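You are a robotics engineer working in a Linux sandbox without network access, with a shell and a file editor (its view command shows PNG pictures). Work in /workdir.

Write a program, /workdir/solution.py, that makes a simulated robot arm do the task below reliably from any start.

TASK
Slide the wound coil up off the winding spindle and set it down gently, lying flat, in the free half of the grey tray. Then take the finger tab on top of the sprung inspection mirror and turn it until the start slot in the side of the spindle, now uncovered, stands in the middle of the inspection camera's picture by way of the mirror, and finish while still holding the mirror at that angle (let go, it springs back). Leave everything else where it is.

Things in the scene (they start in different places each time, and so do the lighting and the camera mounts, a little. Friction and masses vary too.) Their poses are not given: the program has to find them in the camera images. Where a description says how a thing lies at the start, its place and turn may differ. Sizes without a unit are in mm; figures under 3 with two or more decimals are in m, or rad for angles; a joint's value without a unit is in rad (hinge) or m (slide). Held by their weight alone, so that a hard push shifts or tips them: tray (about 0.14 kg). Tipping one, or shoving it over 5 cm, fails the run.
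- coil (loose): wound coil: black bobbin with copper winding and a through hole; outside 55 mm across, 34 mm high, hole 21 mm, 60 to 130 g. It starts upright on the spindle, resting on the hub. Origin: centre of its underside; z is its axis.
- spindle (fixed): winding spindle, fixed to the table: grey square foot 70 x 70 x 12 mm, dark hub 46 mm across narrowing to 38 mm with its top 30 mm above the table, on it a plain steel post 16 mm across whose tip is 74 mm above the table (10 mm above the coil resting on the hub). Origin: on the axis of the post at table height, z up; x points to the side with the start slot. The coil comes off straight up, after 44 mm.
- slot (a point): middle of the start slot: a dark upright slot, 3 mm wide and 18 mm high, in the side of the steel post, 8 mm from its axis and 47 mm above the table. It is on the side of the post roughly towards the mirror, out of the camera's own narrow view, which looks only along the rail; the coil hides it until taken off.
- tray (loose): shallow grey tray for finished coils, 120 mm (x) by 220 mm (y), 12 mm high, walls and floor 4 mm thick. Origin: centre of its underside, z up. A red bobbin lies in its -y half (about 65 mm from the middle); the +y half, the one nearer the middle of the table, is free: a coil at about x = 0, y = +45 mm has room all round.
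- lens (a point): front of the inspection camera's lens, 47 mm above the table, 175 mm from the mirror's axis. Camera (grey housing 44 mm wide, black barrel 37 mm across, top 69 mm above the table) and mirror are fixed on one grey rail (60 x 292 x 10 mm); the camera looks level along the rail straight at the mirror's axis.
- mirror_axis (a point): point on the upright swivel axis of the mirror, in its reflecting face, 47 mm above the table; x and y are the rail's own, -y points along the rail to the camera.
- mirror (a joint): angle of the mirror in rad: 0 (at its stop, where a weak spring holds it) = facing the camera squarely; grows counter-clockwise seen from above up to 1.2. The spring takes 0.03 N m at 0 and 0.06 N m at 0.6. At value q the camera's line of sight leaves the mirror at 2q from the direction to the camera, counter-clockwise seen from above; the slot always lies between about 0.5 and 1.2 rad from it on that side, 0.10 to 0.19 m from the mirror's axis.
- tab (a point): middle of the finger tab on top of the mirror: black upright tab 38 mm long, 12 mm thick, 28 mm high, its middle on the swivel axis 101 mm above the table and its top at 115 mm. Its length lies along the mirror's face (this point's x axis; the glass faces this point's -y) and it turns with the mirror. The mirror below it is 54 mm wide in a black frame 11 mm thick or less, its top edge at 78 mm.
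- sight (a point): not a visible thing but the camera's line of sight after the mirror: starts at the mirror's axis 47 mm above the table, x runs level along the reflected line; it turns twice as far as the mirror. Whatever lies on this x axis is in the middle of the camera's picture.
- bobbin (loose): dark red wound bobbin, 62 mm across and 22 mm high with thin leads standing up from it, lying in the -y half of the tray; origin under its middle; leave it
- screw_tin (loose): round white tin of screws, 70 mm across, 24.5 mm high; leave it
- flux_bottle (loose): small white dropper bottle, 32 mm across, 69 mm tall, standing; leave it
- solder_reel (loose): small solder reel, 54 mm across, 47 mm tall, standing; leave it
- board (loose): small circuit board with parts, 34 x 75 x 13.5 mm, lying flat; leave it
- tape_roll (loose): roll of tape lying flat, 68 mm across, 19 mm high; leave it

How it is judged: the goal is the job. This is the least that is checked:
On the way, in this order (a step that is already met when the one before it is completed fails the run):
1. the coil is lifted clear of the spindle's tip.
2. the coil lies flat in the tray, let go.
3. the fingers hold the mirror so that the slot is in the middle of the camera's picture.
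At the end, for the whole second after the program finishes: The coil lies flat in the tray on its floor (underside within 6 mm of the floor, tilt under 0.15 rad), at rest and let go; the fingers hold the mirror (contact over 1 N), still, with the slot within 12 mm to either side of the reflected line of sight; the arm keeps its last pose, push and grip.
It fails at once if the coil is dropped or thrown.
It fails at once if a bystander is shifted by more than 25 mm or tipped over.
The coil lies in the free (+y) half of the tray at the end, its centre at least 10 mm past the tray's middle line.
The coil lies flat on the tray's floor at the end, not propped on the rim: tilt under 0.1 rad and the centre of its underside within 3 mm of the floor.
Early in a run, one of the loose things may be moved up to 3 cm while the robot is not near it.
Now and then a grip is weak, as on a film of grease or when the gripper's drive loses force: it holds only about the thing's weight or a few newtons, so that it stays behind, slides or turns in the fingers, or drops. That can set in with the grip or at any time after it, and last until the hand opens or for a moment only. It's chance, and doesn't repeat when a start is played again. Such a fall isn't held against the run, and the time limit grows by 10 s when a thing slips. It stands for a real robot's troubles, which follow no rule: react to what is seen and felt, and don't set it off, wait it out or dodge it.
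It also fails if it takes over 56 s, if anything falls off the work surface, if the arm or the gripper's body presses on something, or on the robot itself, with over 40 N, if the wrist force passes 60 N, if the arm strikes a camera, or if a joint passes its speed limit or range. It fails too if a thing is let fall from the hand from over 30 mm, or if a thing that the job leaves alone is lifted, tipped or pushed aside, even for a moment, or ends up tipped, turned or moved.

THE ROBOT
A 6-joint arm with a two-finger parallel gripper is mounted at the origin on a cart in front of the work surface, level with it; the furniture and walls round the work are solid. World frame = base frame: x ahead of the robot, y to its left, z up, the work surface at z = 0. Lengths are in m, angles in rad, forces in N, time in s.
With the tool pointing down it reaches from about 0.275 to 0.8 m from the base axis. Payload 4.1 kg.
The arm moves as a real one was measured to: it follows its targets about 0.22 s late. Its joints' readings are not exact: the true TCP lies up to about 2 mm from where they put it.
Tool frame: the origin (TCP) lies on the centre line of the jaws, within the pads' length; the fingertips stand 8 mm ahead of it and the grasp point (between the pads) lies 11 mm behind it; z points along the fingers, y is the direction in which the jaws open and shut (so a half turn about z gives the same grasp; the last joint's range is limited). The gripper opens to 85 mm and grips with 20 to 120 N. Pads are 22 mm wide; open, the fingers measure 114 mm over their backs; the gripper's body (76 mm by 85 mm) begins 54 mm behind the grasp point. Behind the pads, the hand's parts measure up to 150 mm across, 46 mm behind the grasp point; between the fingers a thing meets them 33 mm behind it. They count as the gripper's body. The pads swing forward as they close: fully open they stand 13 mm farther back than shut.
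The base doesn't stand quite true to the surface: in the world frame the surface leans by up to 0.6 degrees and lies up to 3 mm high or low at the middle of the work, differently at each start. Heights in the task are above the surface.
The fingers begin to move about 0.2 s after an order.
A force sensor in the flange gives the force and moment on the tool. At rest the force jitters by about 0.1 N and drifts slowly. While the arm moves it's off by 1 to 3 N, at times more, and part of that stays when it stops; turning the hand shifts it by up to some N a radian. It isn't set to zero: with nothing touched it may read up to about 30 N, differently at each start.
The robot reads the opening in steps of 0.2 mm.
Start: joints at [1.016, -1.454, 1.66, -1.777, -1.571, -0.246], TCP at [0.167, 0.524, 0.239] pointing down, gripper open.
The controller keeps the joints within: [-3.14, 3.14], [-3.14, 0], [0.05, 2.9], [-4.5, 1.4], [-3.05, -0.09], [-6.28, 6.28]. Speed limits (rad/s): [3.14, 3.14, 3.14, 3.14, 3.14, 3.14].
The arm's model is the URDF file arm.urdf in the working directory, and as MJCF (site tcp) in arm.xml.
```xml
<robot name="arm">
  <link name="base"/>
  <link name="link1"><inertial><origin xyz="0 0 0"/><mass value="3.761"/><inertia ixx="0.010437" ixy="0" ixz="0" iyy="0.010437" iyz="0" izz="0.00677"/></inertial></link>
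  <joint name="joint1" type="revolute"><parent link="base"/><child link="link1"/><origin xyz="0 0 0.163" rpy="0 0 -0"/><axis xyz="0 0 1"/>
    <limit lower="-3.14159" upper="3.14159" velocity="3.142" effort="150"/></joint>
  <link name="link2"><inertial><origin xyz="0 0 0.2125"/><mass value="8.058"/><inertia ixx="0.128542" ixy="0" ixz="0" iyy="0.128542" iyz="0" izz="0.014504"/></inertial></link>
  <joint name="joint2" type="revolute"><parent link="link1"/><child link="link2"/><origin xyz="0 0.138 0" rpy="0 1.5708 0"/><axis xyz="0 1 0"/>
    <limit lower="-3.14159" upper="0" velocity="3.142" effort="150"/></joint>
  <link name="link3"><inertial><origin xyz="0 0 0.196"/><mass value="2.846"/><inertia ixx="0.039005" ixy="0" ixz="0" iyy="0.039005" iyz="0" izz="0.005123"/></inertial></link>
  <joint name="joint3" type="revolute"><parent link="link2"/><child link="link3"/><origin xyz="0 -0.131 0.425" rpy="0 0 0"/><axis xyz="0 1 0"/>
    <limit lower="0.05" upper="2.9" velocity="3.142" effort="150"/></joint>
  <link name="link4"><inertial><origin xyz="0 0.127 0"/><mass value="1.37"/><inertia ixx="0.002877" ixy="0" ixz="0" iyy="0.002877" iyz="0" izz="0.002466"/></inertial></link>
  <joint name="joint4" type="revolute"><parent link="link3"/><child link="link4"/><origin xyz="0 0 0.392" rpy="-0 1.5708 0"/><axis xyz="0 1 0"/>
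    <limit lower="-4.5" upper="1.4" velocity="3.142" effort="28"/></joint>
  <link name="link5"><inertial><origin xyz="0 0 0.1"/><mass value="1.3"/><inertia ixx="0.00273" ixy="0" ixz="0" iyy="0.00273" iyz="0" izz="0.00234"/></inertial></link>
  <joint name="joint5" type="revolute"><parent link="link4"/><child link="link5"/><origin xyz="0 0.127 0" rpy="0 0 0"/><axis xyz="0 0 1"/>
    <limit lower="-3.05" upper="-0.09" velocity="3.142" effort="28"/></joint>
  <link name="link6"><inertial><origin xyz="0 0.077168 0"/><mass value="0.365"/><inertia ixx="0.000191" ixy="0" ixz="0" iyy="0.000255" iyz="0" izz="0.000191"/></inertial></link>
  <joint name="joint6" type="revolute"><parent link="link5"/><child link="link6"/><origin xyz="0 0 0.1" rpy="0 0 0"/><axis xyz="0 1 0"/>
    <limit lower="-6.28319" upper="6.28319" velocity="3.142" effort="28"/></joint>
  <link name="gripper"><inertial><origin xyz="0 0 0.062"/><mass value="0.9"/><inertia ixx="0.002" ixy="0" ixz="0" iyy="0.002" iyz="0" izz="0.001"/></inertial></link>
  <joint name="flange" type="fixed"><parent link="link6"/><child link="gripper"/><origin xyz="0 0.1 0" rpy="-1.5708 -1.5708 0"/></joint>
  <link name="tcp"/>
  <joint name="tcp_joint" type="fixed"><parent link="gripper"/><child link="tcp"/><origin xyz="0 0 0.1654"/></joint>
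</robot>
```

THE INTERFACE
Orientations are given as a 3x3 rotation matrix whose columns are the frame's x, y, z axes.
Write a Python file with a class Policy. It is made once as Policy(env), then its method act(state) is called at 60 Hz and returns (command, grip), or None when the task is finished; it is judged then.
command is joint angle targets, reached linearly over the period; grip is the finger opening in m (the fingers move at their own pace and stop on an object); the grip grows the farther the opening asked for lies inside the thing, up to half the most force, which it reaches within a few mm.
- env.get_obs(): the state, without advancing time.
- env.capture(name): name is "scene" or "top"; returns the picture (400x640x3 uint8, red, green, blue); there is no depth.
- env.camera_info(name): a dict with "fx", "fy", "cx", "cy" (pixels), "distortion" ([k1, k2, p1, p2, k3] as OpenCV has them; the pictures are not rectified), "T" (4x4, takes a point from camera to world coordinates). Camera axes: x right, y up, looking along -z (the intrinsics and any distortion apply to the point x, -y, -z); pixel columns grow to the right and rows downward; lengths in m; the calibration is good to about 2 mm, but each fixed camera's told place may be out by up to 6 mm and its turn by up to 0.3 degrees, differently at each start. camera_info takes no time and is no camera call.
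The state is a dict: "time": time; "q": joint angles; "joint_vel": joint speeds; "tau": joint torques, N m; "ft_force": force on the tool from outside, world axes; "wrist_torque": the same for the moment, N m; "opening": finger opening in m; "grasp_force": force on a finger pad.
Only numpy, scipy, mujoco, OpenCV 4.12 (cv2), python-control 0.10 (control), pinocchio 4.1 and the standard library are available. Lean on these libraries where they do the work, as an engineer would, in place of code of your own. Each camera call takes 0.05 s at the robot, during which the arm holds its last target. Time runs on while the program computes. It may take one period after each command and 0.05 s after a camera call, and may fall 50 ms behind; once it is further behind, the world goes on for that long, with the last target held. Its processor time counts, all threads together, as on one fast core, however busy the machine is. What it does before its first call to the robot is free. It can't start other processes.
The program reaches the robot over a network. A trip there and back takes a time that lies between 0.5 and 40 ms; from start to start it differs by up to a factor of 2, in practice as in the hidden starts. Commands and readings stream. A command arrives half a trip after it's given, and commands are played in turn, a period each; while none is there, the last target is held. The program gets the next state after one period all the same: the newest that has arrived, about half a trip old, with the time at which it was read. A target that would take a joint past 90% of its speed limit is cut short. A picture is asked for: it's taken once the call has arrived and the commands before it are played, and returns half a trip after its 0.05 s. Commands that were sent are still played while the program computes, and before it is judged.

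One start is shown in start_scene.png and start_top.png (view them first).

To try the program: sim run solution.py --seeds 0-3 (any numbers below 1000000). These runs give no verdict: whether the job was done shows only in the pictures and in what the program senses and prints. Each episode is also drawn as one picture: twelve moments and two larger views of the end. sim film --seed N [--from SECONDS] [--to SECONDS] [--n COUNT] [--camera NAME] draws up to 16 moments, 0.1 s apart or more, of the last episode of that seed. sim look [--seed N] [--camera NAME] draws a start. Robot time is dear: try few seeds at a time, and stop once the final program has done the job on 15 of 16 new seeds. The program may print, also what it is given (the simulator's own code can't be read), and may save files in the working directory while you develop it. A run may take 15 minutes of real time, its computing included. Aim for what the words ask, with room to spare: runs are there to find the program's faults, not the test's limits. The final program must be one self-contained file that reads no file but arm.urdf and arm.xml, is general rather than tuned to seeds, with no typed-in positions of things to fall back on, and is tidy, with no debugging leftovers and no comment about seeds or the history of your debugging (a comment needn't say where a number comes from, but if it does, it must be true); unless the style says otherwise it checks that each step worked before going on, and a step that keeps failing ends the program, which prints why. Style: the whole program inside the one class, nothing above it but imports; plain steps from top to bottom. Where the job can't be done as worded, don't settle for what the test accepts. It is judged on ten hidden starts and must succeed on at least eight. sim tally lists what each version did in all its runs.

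```bash
cd /workdir; ls -la; cat arm.xml; sim --help; nproc
```

View /workdir/start_scene.png

View /workdir/start_top.png

```text
total 744
drwxr-xr-x  3 agent agent   4096 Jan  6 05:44 .
drwxr-xr-x 23 root  root    4096 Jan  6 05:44 ..
-rw-r--r--  1 agent agent   2853 Jan  1  1970 arm.urdf
-rw-r--r--  1 agent agent   1908 Jan  1  1970 arm.xml
drwxr-xr-x  2 agent agent   4096 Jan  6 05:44 pics
-rw-r--r--  1 agent agent 396104 Jan  1  1970 start_scene.png
-rw-r--r--  1 agent agent 341118 Jan  1  1970 start_top.png
<mujoco model="arm">
  <compiler angle="radian" eulerseq="XYZ"/>
  <worldbody>
    <body name="link1" pos="0 0 0.163" euler="0 0 -0">
      <joint name="joint1" axis="0 0 1" range="-3.14159 3.14159" armature="2.92"/>
      <inertial pos="0 0 0" mass="3.761" fullinertia="0.010437 0.010437 0.00677 0 0 0"/>
      <body name="link2" pos="0 0.138 0" euler="0 1.5708 0">
        <joint name="joint2" axis="0 1 0" range="-3.14159 0" armature="2.92"/>
        <inertial pos="0 0 0.2125" mass="8.058" fullinertia="0.128542 0.128542 0.014504 0 0 0"/>
        <body name="link3" pos="0 -0.131 0.425" euler="0 0 0">
          <joint name="joint3" axis="0 1 0" range="0.05 2.9" armature="2.59"/>
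          <inertial pos="0 0 0.196" mass="2.846" fullinertia="0.039005 0.039005 0.005123 0 0 0"/>
          <body name="link4" pos="0 0 0.392" euler="-0 1.5708 0">
            <joint name="joint4" axis="0 1 0" range="-4.5 1.4" armature="0.302"/>
            <inertial pos="0 0.127 0" mass="1.37" fullinertia="0.002877 0.002877 0.002466 0 0 0"/>
            <body name="link5" pos="0 0.127 0" euler="0 0 0">
              <joint name="joint5" axis="0 0 1" range="-3.05 -0.09" armature="0.297"/>
              <inertial pos="0 0 0.1" mass="1.3" fullinertia="0.00273 0.00273 0.00234 0 0 0"/>
              <body name="link6" pos="0 0 0.1" euler="0 0 0">
                <joint name="joint6" axis="0 1 0" range="-6.28319 6.28319" armature="0.292"/>
                <inertial pos="0 0.077168 0" mass="0.365" fullinertia="0.000191 0.000255 0.000191 0 0 0"/>
                <body name="gripper" pos="0 0.1 0" euler="-1.5708 -1.5708 0">
                  <inertial pos="0 0 0.062" mass="0.9" diaginertia="0.002 0.002 0.001"/>
                  <site name="tcp" pos="0 0 0.1654"/>
                </body>
              </body>
            </body>
          </body>
        </body>
      </body>
    </body>
  </worldbody>
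</mujoco>usage: sim [-h] {run,look,film,tally} ...

positional arguments:
  {run,look,film,tally}

options:
  -h, --help            show this help message and exit
4
```

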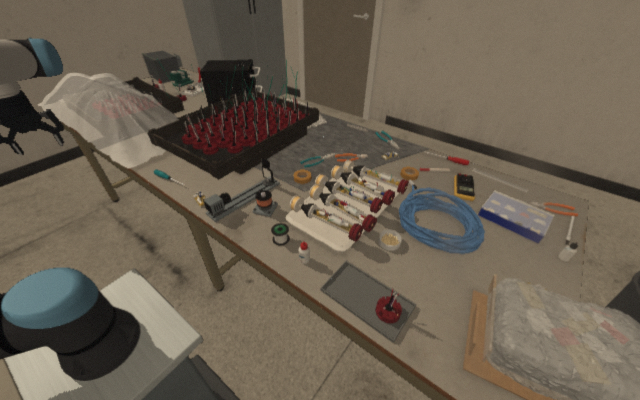

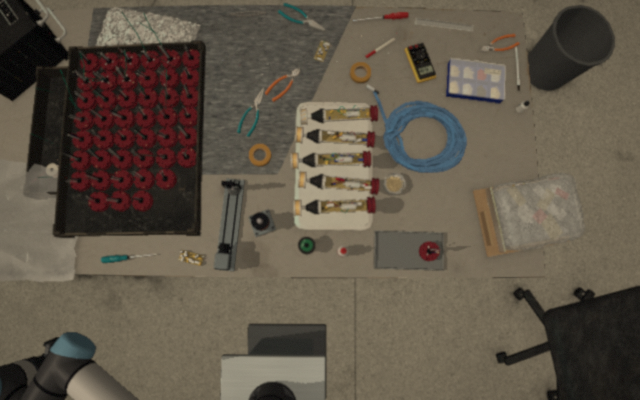

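```bash
cd /workdir; for c in run look film tally; do sim $c --help; done; ls pics; python3 -c "import matplotlib; print(matplotlib.__version__)"; python3 -V
cat > probe.py <<'E'
import numpy as np, cv2, pickle, time, os
class Policy:
    def __init__(s, env):
        d={'obs':env.get_obs()}
        for n in ('scene','top'):
            d[n+'_info']=env.camera_info(n)
            d[n]=[env.capture(n) for _ in range(4)]
        print(d['obs'],d['scene_info'],d['top_info'], env.get_obs()['time'])
        os.makedirs('data',exist_ok=True)
        pickle.dump(d,open('data/p_%d.pkl'%int(time.time()*1000),'wb'))
    def act(s,st): return None
E
sim run probe.py --seeds 0-1; ls data pics
```

```text
usage: sim run [-h] [--seeds SEEDS] [--film] program

positional arguments:
  program

options:
  -h, --help     show this help message and exit
  --seeds SEEDS
  --film
usage: sim look [-h] [--seed SEED] [--camera CAMERA]

options:
  -h, --help       show this help message and exit
  --seed SEED
  --camera CAMERA
usage: sim film [-h] [--seed SEED] [--from START] [--to STOP] [--n N]
                [--camera CAMERA]

options:
  -h, --help       show this help message and exit
  --seed SEED
  --from START
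  --to STOP
  --n N
  --camera CAMERA
usage: sim tally [-h] [program]

positional arguments:
  program

options:
  -h, --help  show this help message and exit
3.11.2
Python 3.13.15
seed 0: ran (1.78 s)
  peaks (forces smoothed over 0.04 s; joint_speed as a share of its limit): {'wrist_N': 0.02, 'joint_speed': 0.0}
  printed:
    {'time': 0.0, 'q': array([ 1.015896, -1.4535  ,  1.660008, -1.777296, -1.5708  , -0.24612 ]), 'joint_vel': array([ 1.09827565e-03, -6.26768216e-04, -2.01357142e-03, -8.43980623e-04,
           -1.94515001e-03,  5.98761005e-05]), 'tau': array([-1.46653186e-02, -2.80450817e+01, -2.26500677e+01, -2.51271058e+00,
            1.92181724e-03,  1.77562383e-03]), 'ft_force': array([  4.87077365,   9.31148827, -15.59354395]), 'wrist_torque': array([ 0.23455611, -0.29594259, -0.10219922]), 'grasp_force': 0.0, 'opening': 0.08544} {'fx': 289.05130180494086, 'fy': 289.05130180494086, 'cx': 317.50147830119676, 'cy': 200.86600180628568, 'distortion': array([0.00344802, 0.        , 0.        , 0.        , 0.        ]), 'T': array([[ 0.60926421,  0.51957697, -0.59902996,  0.052102  ],
           [-0.79236654,  0.36950668, -0.48540713, -0.5967054 ],
           [-0.0308608 ,  0.77039249,  0.6368226 ,  0.67766243],
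           [ 0.        ,  0.        ,  0.        ,  1.        ]])} {'fx': 437.11423799366065, 'fy': 437.11423799366065, 'cx': 321.1276802280203, 'cy': 203.06718604244685, 'distortion': array([-0.09316857,  0.        ,  0.        ,  0.        ,  0.        ]), 'T': array([[ 0.00260467,  0.98574081, -0.16825061,  0.41260107],
           [-0.99999117,  0.00201269, -0.00368889, -0.12150513],
           [-0.00329765,  0.16825873,  0.98573735,  1.38561515],
           [ 0.        ,  0.        ,  0.        ,  1.        ]])} 0.4833
seed 1: ran (1.79 s)
  peaks (forces smoothed over 0.04 s; joint_speed as a share of its limit): {'wrist_N': 0.02, 'joint_speed': 0.0}
  printed:
    {'time': 0.0, 'q': array([ 1.015896, -1.4535  ,  1.659996, -1.777308, -1.5708  , -0.246096]), 'joint_vel': array([-0.00045921,  0.00071459, -0.00144386, -0.00038456,  0.00263977,
            0.00140429]), 'tau': array([-2.69724260e-01, -2.76832030e+01, -2.27021373e+01, -2.52715297e+00,
            9.66736383e-04,  4.21783172e-03]), 'ft_force': array([ 1.37278272, -8.91266168, -4.02197071]), 'wrist_torque': array([-0.0898737 ,  0.03774619, -0.09636718]), 'grasp_force': 0.0, 'opening': 0.08544} {'fx': 289.05130180494086, 'fy': 289.05130180494086, 'cx': 317.50147830119676, 'cy': 200.86600180628568, 'distortion': array([0.00344802, 0.        , 0.        , 0.        , 0.        ]), 'T': array([[ 0.61730519,  0.50567833, -0.60268045,  0.07380716],
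           [-0.78668027,  0.38870385, -0.47962847, -0.57416823],
           [-0.00827352,  0.77019396,  0.63775607,  0.68481638],
           [ 0.        ,  0.        ,  0.        ,  1.        ]])} {'fx': 437.11423799366065, 'fy': 437.11423799366065, 'cx': 321.1276802280203, 'cy': 203.06718604244685, 'distortion': array([-0.09316857,  0.        ,  0.        ,  0.        ,  0.        ]), 'T': array([[-0.01908596,  0.99053093, -0.13595661,  0.42355665],
           [-0.99980706, -0.01827681,  0.00719739, -0.12372849],
           [ 0.00464438,  0.13606775,  0.99068865,  1.37990771],
           [ 0.        ,  0.        ,  0.        ,  1.        ]])} 0.4917
2 run
data:
p_1799214308314.pkl
p_1799214308791.pkl

pics:
```

```bash
cd /workdir; for s in 2 3 4 5; do sim look --seed $s --camera top;  sim look --seed $s --camera scene; done; sim look --seed 2 --camera foo; ls -la pics . ; sim tally
```

```bash
cd /workdir; cat > v.py <<'E'
import pickle,glob,cv2,numpy as np
rows=[]
for f in sorted(glob.glob('data/p_*.pkl')):
    d=pickle.load(open(f,'rb'))
    t=np.mean(d['top'],0); s=np.mean(d['scene'],0)
    print(np.std(np.array(d['top'],float),0).mean())
    a=cv2.resize(t[160:285,185:310],None,fx=6,fy=6,interpolation=cv2.INTER_CUBIC)
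    b=cv2.resize(s[130:255,185:310],None,fx=6,fy=6,interpolation=cv2.INTER_CUBIC)
    rows.append(np.hstack([a,b]))
im=np.vstack(rows); im=255*(np.clip(im,0,255)/200)**0.7
cv2.imwrite('z.png',np.clip(im,0,255).astype(np.uint8)[...,::-1])
E
python3 v.py
```

View /workdir/z.png

```text
picture: /workdir/pics/look_1.png
picture: /workdir/pics/look_2.png
picture: /workdir/pics/look_3.png
picture: /workdir/pics/look_4.png
picture: /workdir/pics/look_5.png
picture: /workdir/pics/look_6.png
picture: /workdir/pics/look_7.png
picture: /workdir/pics/look_8.png
.:
total 756
drwxr-xr-x  5 agent agent   4096 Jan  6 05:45 .
drwxr-xr-x 23 root  root    4096 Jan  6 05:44 ..
drwxr-xr-x  3 agent agent   4096 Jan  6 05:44 .config
-rw-r--r--  1 agent agent   2853 Jan  1  1970 arm.urdf
-rw-r--r--  1 agent agent   1908 Jan  1  1970 arm.xml
drwxr-xr-x  2 agent agent   4096 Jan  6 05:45 data
drwxr-xr-x  2 agent agent   4096 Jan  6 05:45 pics
-rw-r--r--  1 agent agent    466 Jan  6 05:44 probe.py
-rw-r--r--  1 agent agent 396104 Jan  1  1970 start_scene.png
-rw-r--r--  1 agent agent 341118 Jan  1  1970 start_top.png

pics:
total 3012
drwxr-xr-x 2 agent agent   4096 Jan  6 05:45 .
drwxr-xr-x 5 agent agent   4096 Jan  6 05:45 ..
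-rw-r--r-- 1 agent agent 350171 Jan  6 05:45 look_1.png
-rw-r--r-- 1 agent agent 415753 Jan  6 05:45 look_2.png
-rw-r--r-- 1 agent agent 346234 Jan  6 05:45 look_3.png
-rw-r--r-- 1 agent agent 413132 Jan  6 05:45 look_4.png
-rw-r--r-- 1 agent agent 350157 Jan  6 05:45 look_5.png
-rw-r--r-- 1 agent agent 414625 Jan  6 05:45 look_6.png
-rw-r--r-- 1 agent agent 350000 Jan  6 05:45 look_7.png
-rw-r--r-- 1 agent agent 419388 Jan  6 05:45 look_8.png
version 1, probe.py: 2 runs, on seeds 0-1; peak wrist force 0 N, highest fall 0 mm, largest shift of a thing to be left alone 0 mm
The program as it stands hasn't run.
refused: cameras: scene, top
```

```text
0.8100876576732068
0.7810598136944454
```

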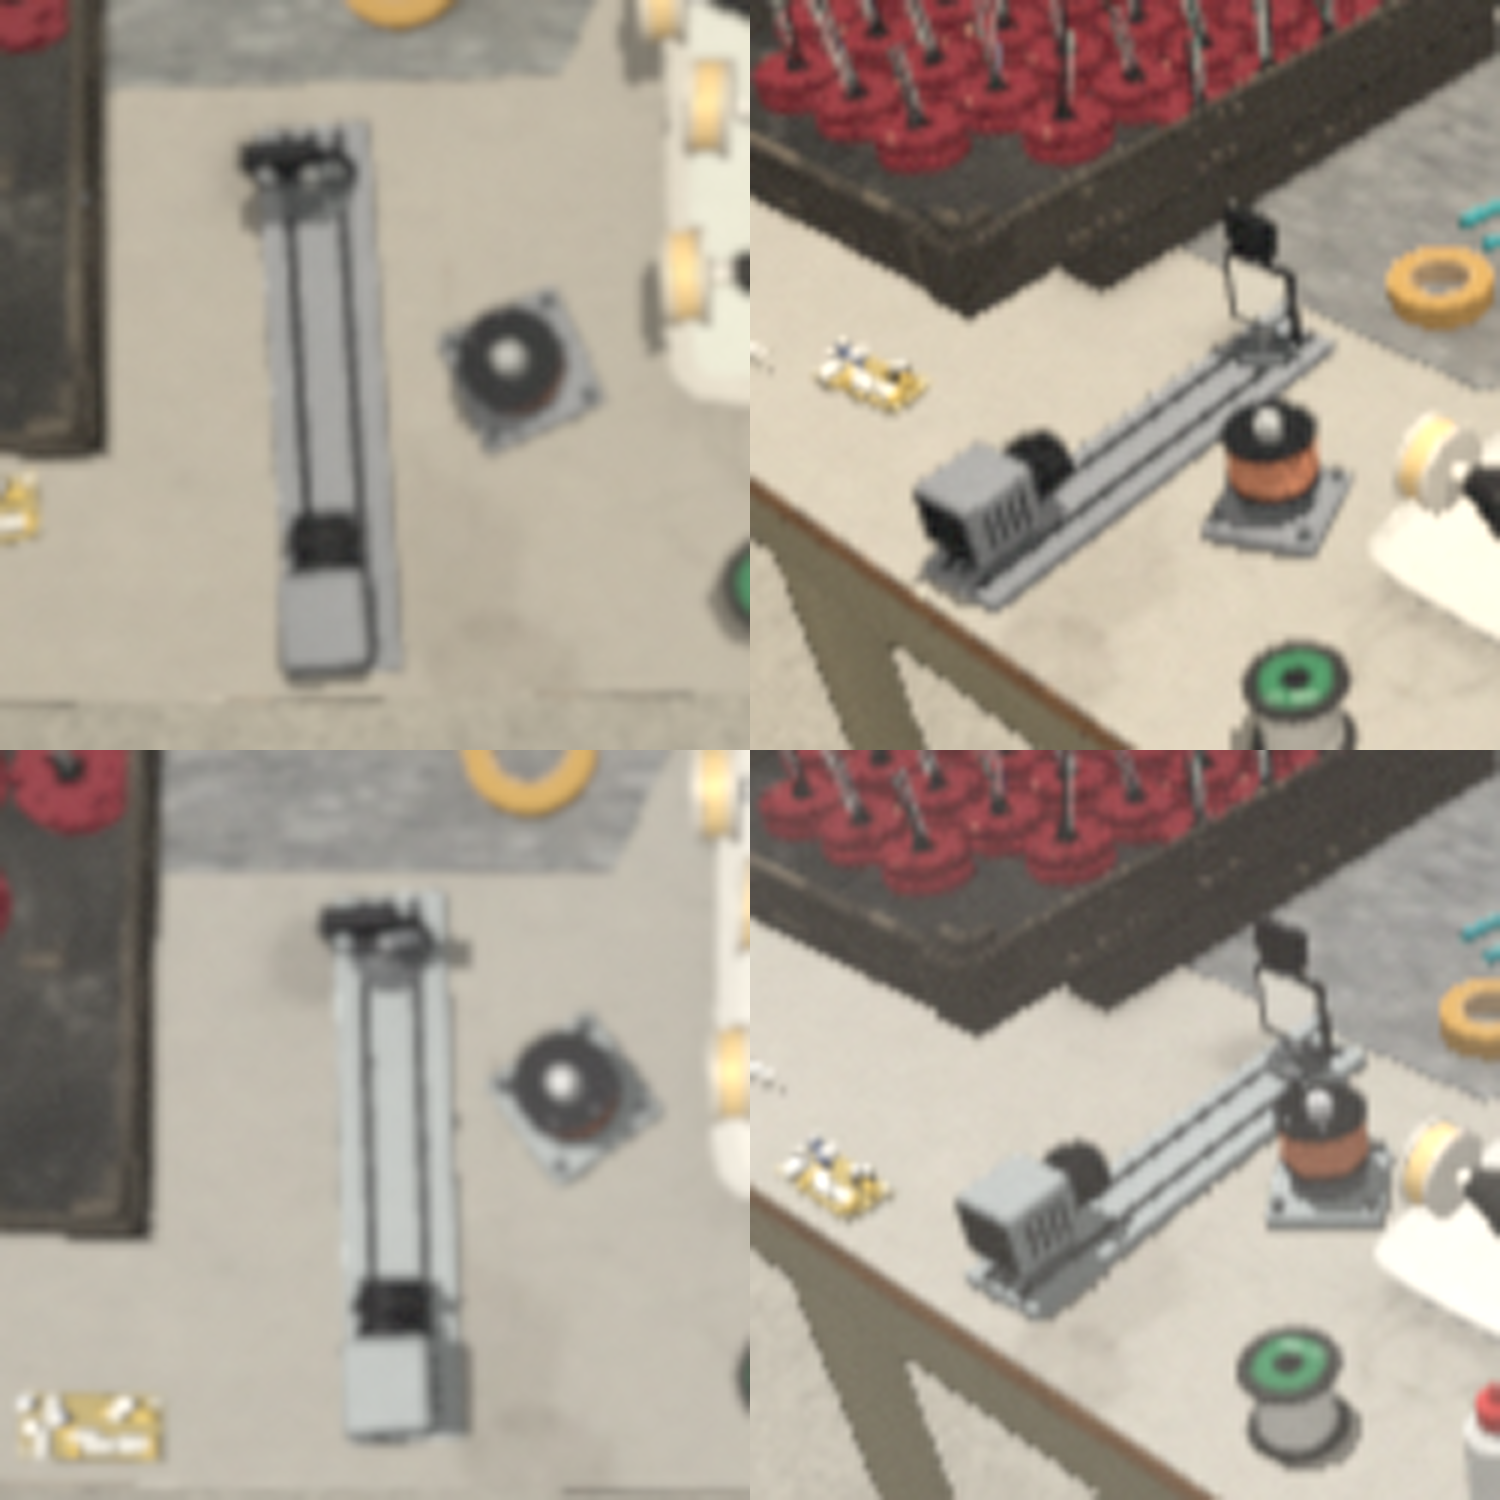

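```bash
cd /workdir; sed -i '/print(d/d' probe.py; sim run probe.py --seeds 2-13 | tail -3
cat > common.py <<'E'
import pickle,glob,cv2,numpy as np
def load(): return [pickle.load(open(f,'rb')) for f in sorted(glob.glob('data/p_*.pkl'))]
def proj(c,P):
    P=np.asarray(P,float); T=c['T']; p=(P-T[:3,3])@T[:3,:3]
    x=p[...,0]/-p[...,2]; y=p[...,1]/p[...,2]; r=x*x+y*y; k=1+c['distortion'][0]*r
    return np.stack([c['fx']*x*k+c['cx'],c['fy']*y*k+c['cy']],-1)
def ortho(im,c,z,x0,x1,y0,y1,res):
    X,Y=np.meshgrid(np.arange(x1,x0,-res),np.arange(y1,y0,-res),indexing='ij')
    uv=proj(c,np.stack([X,Y,0*X+z],-1)).astype(np.float32)
    return cv2.remap(np.asarray(im,np.float32),uv[...,0],uv[...,1],cv2.INTER_CUBIC)
def save(n,im,g=0.7):
    cv2.imwrite(n,np.clip(255*(np.clip(im,0,255)/200)**g,0,255).astype(np.uint8)[...,::-1])
E
cat > v.py <<'E'
from common import *
D=load()
o=[ortho(np.mean(d['top'],0),d['top_info'],0.01,0.33,0.78,-0.6,0.35,0.0015) for d in D]
o.append(o[0]*0)
save('z.png',np.vstack([np.hstack(o[i:i+3]) for i in range(0,15,3)]))
o=[np.mean(d['scene'],0)[110:370,160:460] for d in D];o.append(o[0]*0);o.append(o[0]*0)
save('z2.png',cv2.resize(np.vstack([np.hstack(o[i:i+4]) for i in range(0,16,4)]),None,fx=1.6,fy=1.6,interpolation=cv2.INTER_CUBIC))
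E
python3 v.py
```

View /workdir/z.png

View /workdir/z2.png

```text
seed 13: ran (1.81 s)
  peaks (forces smoothed over 0.04 s; joint_speed as a share of its limit): {'wrist_N': 0.02, 'joint_speed': 0.0}
12 run
```

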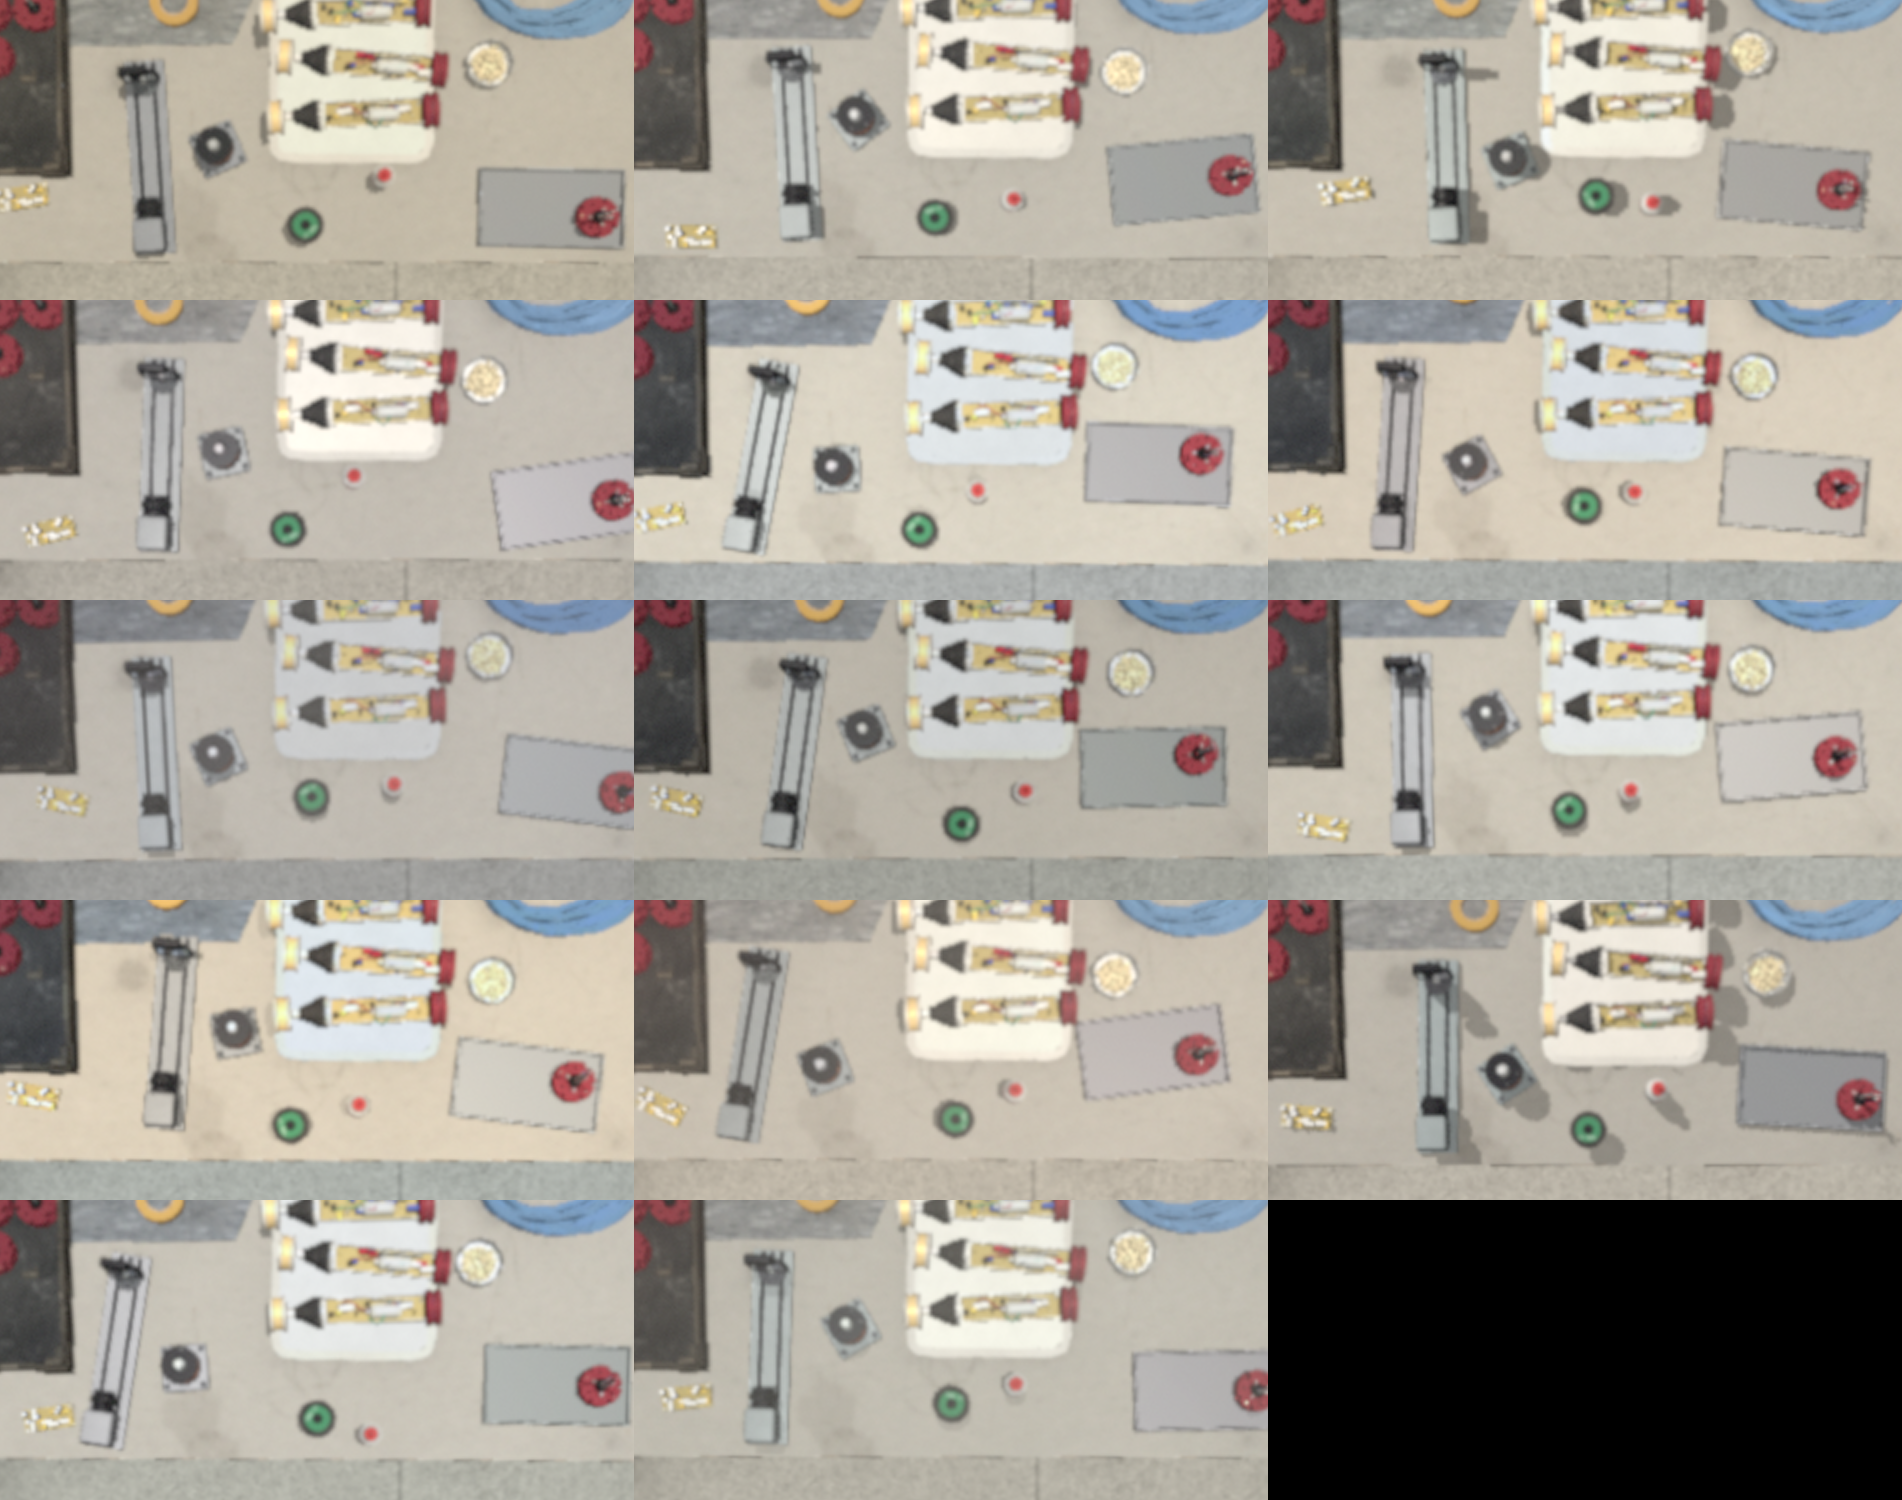

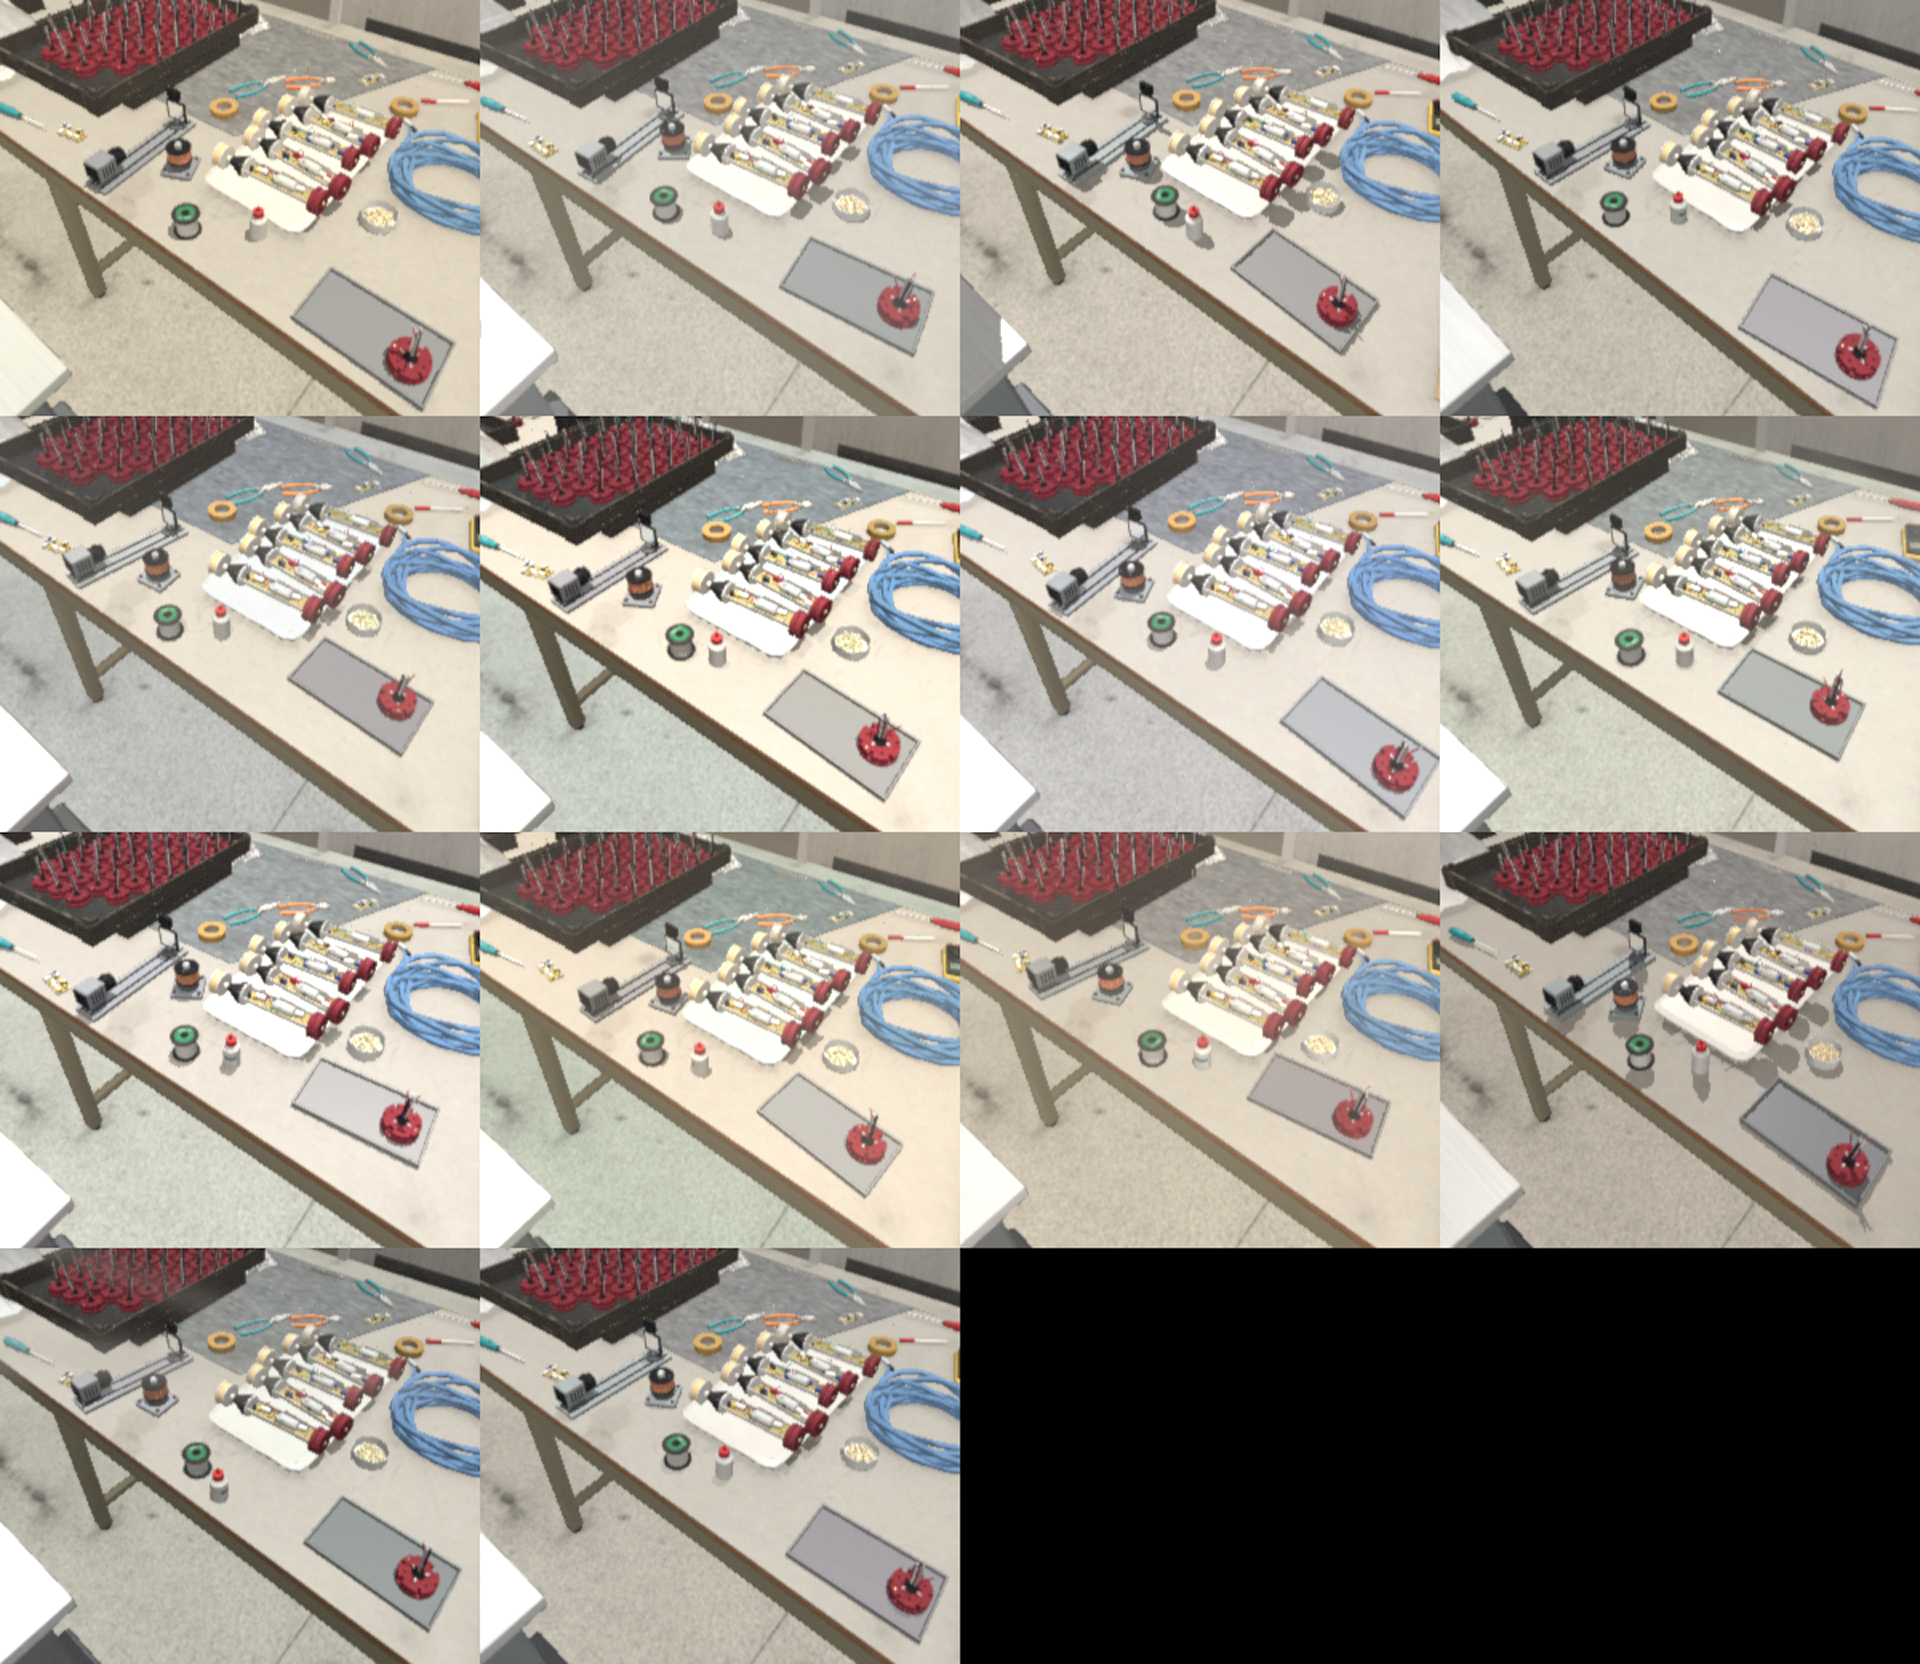

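```bash
cd /workdir; cat > m.py <<'E'
from common import *
from scipy.optimize import minimize
from scipy.ndimage import map_coordinates as mc
D=load()
def place(p,P):
    c,s=np.cos(p[2]),np.sin(p[2]);P=np.asarray(P,float)
    return np.stack([p[0]+c*P[...,0]-s*P[...,1],p[1]+s*P[...,0]+c*P[...,1],P[...,2]],-1)
def samp(g,c,P):
    uv=proj(c,P); return mc(g,[uv[...,1],uv[...,0]],order=1,mode='nearest')
# frame: origin lens front, x to the mirror
dk=[];br=[]
for x in np.arange(0.02,0.14,0.005):
    for s in(-1,1):
        for o in(-1,1): dk.append([x,s*.014,.01]);br.append([x,s*.014+o*.007,.01])
for y in np.linspace(-.008,.008,8):
    dk.append([-.003,y,.064]);br.append([.003,y,.064])
    dk.append([-.015,y,.064]);br.append([-.05,y,.069])
dk=np.array(dk);br=np.array(br)
res=[]
for d in D:
    g=np.log(np.mean(d['top'],(0,3))+5);c=d['top_info']
    best=[]
    X,Y=np.meshgrid(np.arange(.42,.53,.004),np.arange(.04,.2,.003));X=X.reshape(-1,1);Y=Y.reshape(-1,1)
    def f(p): 
        c_,s_=np.cos(p[2]),np.sin(p[2])
        def pl(P): return np.stack(np.broadcast_arrays(p[0]+c_*P[:,0]-s_*P[:,1],p[1]+s_*P[:,0]+c_*P[:,1],P[:,2]),-1)
        return (samp(g,c,pl(dk))-samp(g,c,pl(br))).mean(-1)
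    for a in np.arange(-.25,.25,.02):
        v=f((X,Y,a));i=v.argmin();best.append((v[i],X[i,0],Y[i,0],a))
    b=min(best); r=minimize(f,b[1:],method='Nelder-Mead',options=dict(initial_simplex=np.array(b[1:])+np.vstack([np.zeros(3),np.diag([.002,.002,.01])]),xatol=1e-5))
    print(r.x.round(4),r.fun);res.append(r.x)
np.save('rail0.npy',res)
out=[]
for z in(0.01,0.047,0.069,0.115):
    U,V=np.meshgrid(np.arange(.23,-.11,-.00025),np.arange(.06,-.06,-.00025),indexing='ij')
    acc=0
    for d,p in zip(D,res):
        uv=proj(d['top_info'],place(p,np.stack([U,V,0*U+z],-1))).astype(np.float32)
        acc=acc+cv2.remap(np.mean(d['top'],0).astype(np.float32),uv[...,0],uv[...,1],cv2.INTER_CUBIC)/len(D)
    for k in range(0,acc.shape[0],40):
        acc[k,:20]=(255,0,0); cv2.putText(acc,str(230-k//4),(22,k+4),0,.4,(0,0,160))
    for k in range(0,480,40): acc[:10,k]=(255,0,0);acc[600:610,k]=(255,0,0);acc[1100:1110,k]=(255,0,0)
    out.append(acc)
save('z.png',np.hstack(out))
E
python3 m.py
```

View /workdir/z.png

```text
[0.4808 0.1223 0.0638] -0.6399679914735409
[0.4996 0.1043 0.0503] -0.5955341425805981
[0.4938 0.0807 0.0383] -0.5470579840856608
[ 0.4815  0.1111 -0.0285] -0.535780071008569
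[ 0.4817  0.1708 -0.1811] -0.6545349712522521
[ 0.4844  0.1585 -0.0584] -0.5781757760472787
[0.485  0.1137 0.0491] -0.5178001000631692
[ 0.4884  0.1186 -0.1315] -0.6368338232684284
[0.4908 0.1345 0.0105] -0.5793933403374806
[ 0.5162  0.0987 -0.0704] -0.5829885259822589
[ 0.5015  0.181  -0.1585] -0.4864515049273995
[ 0.4818  0.0963 -0.0011] -0.616997556253506
[ 0.4884  0.185  -0.1488] -0.6339737346418224
[ 0.4958  0.1487 -0.0283] -0.5121882818764388
```

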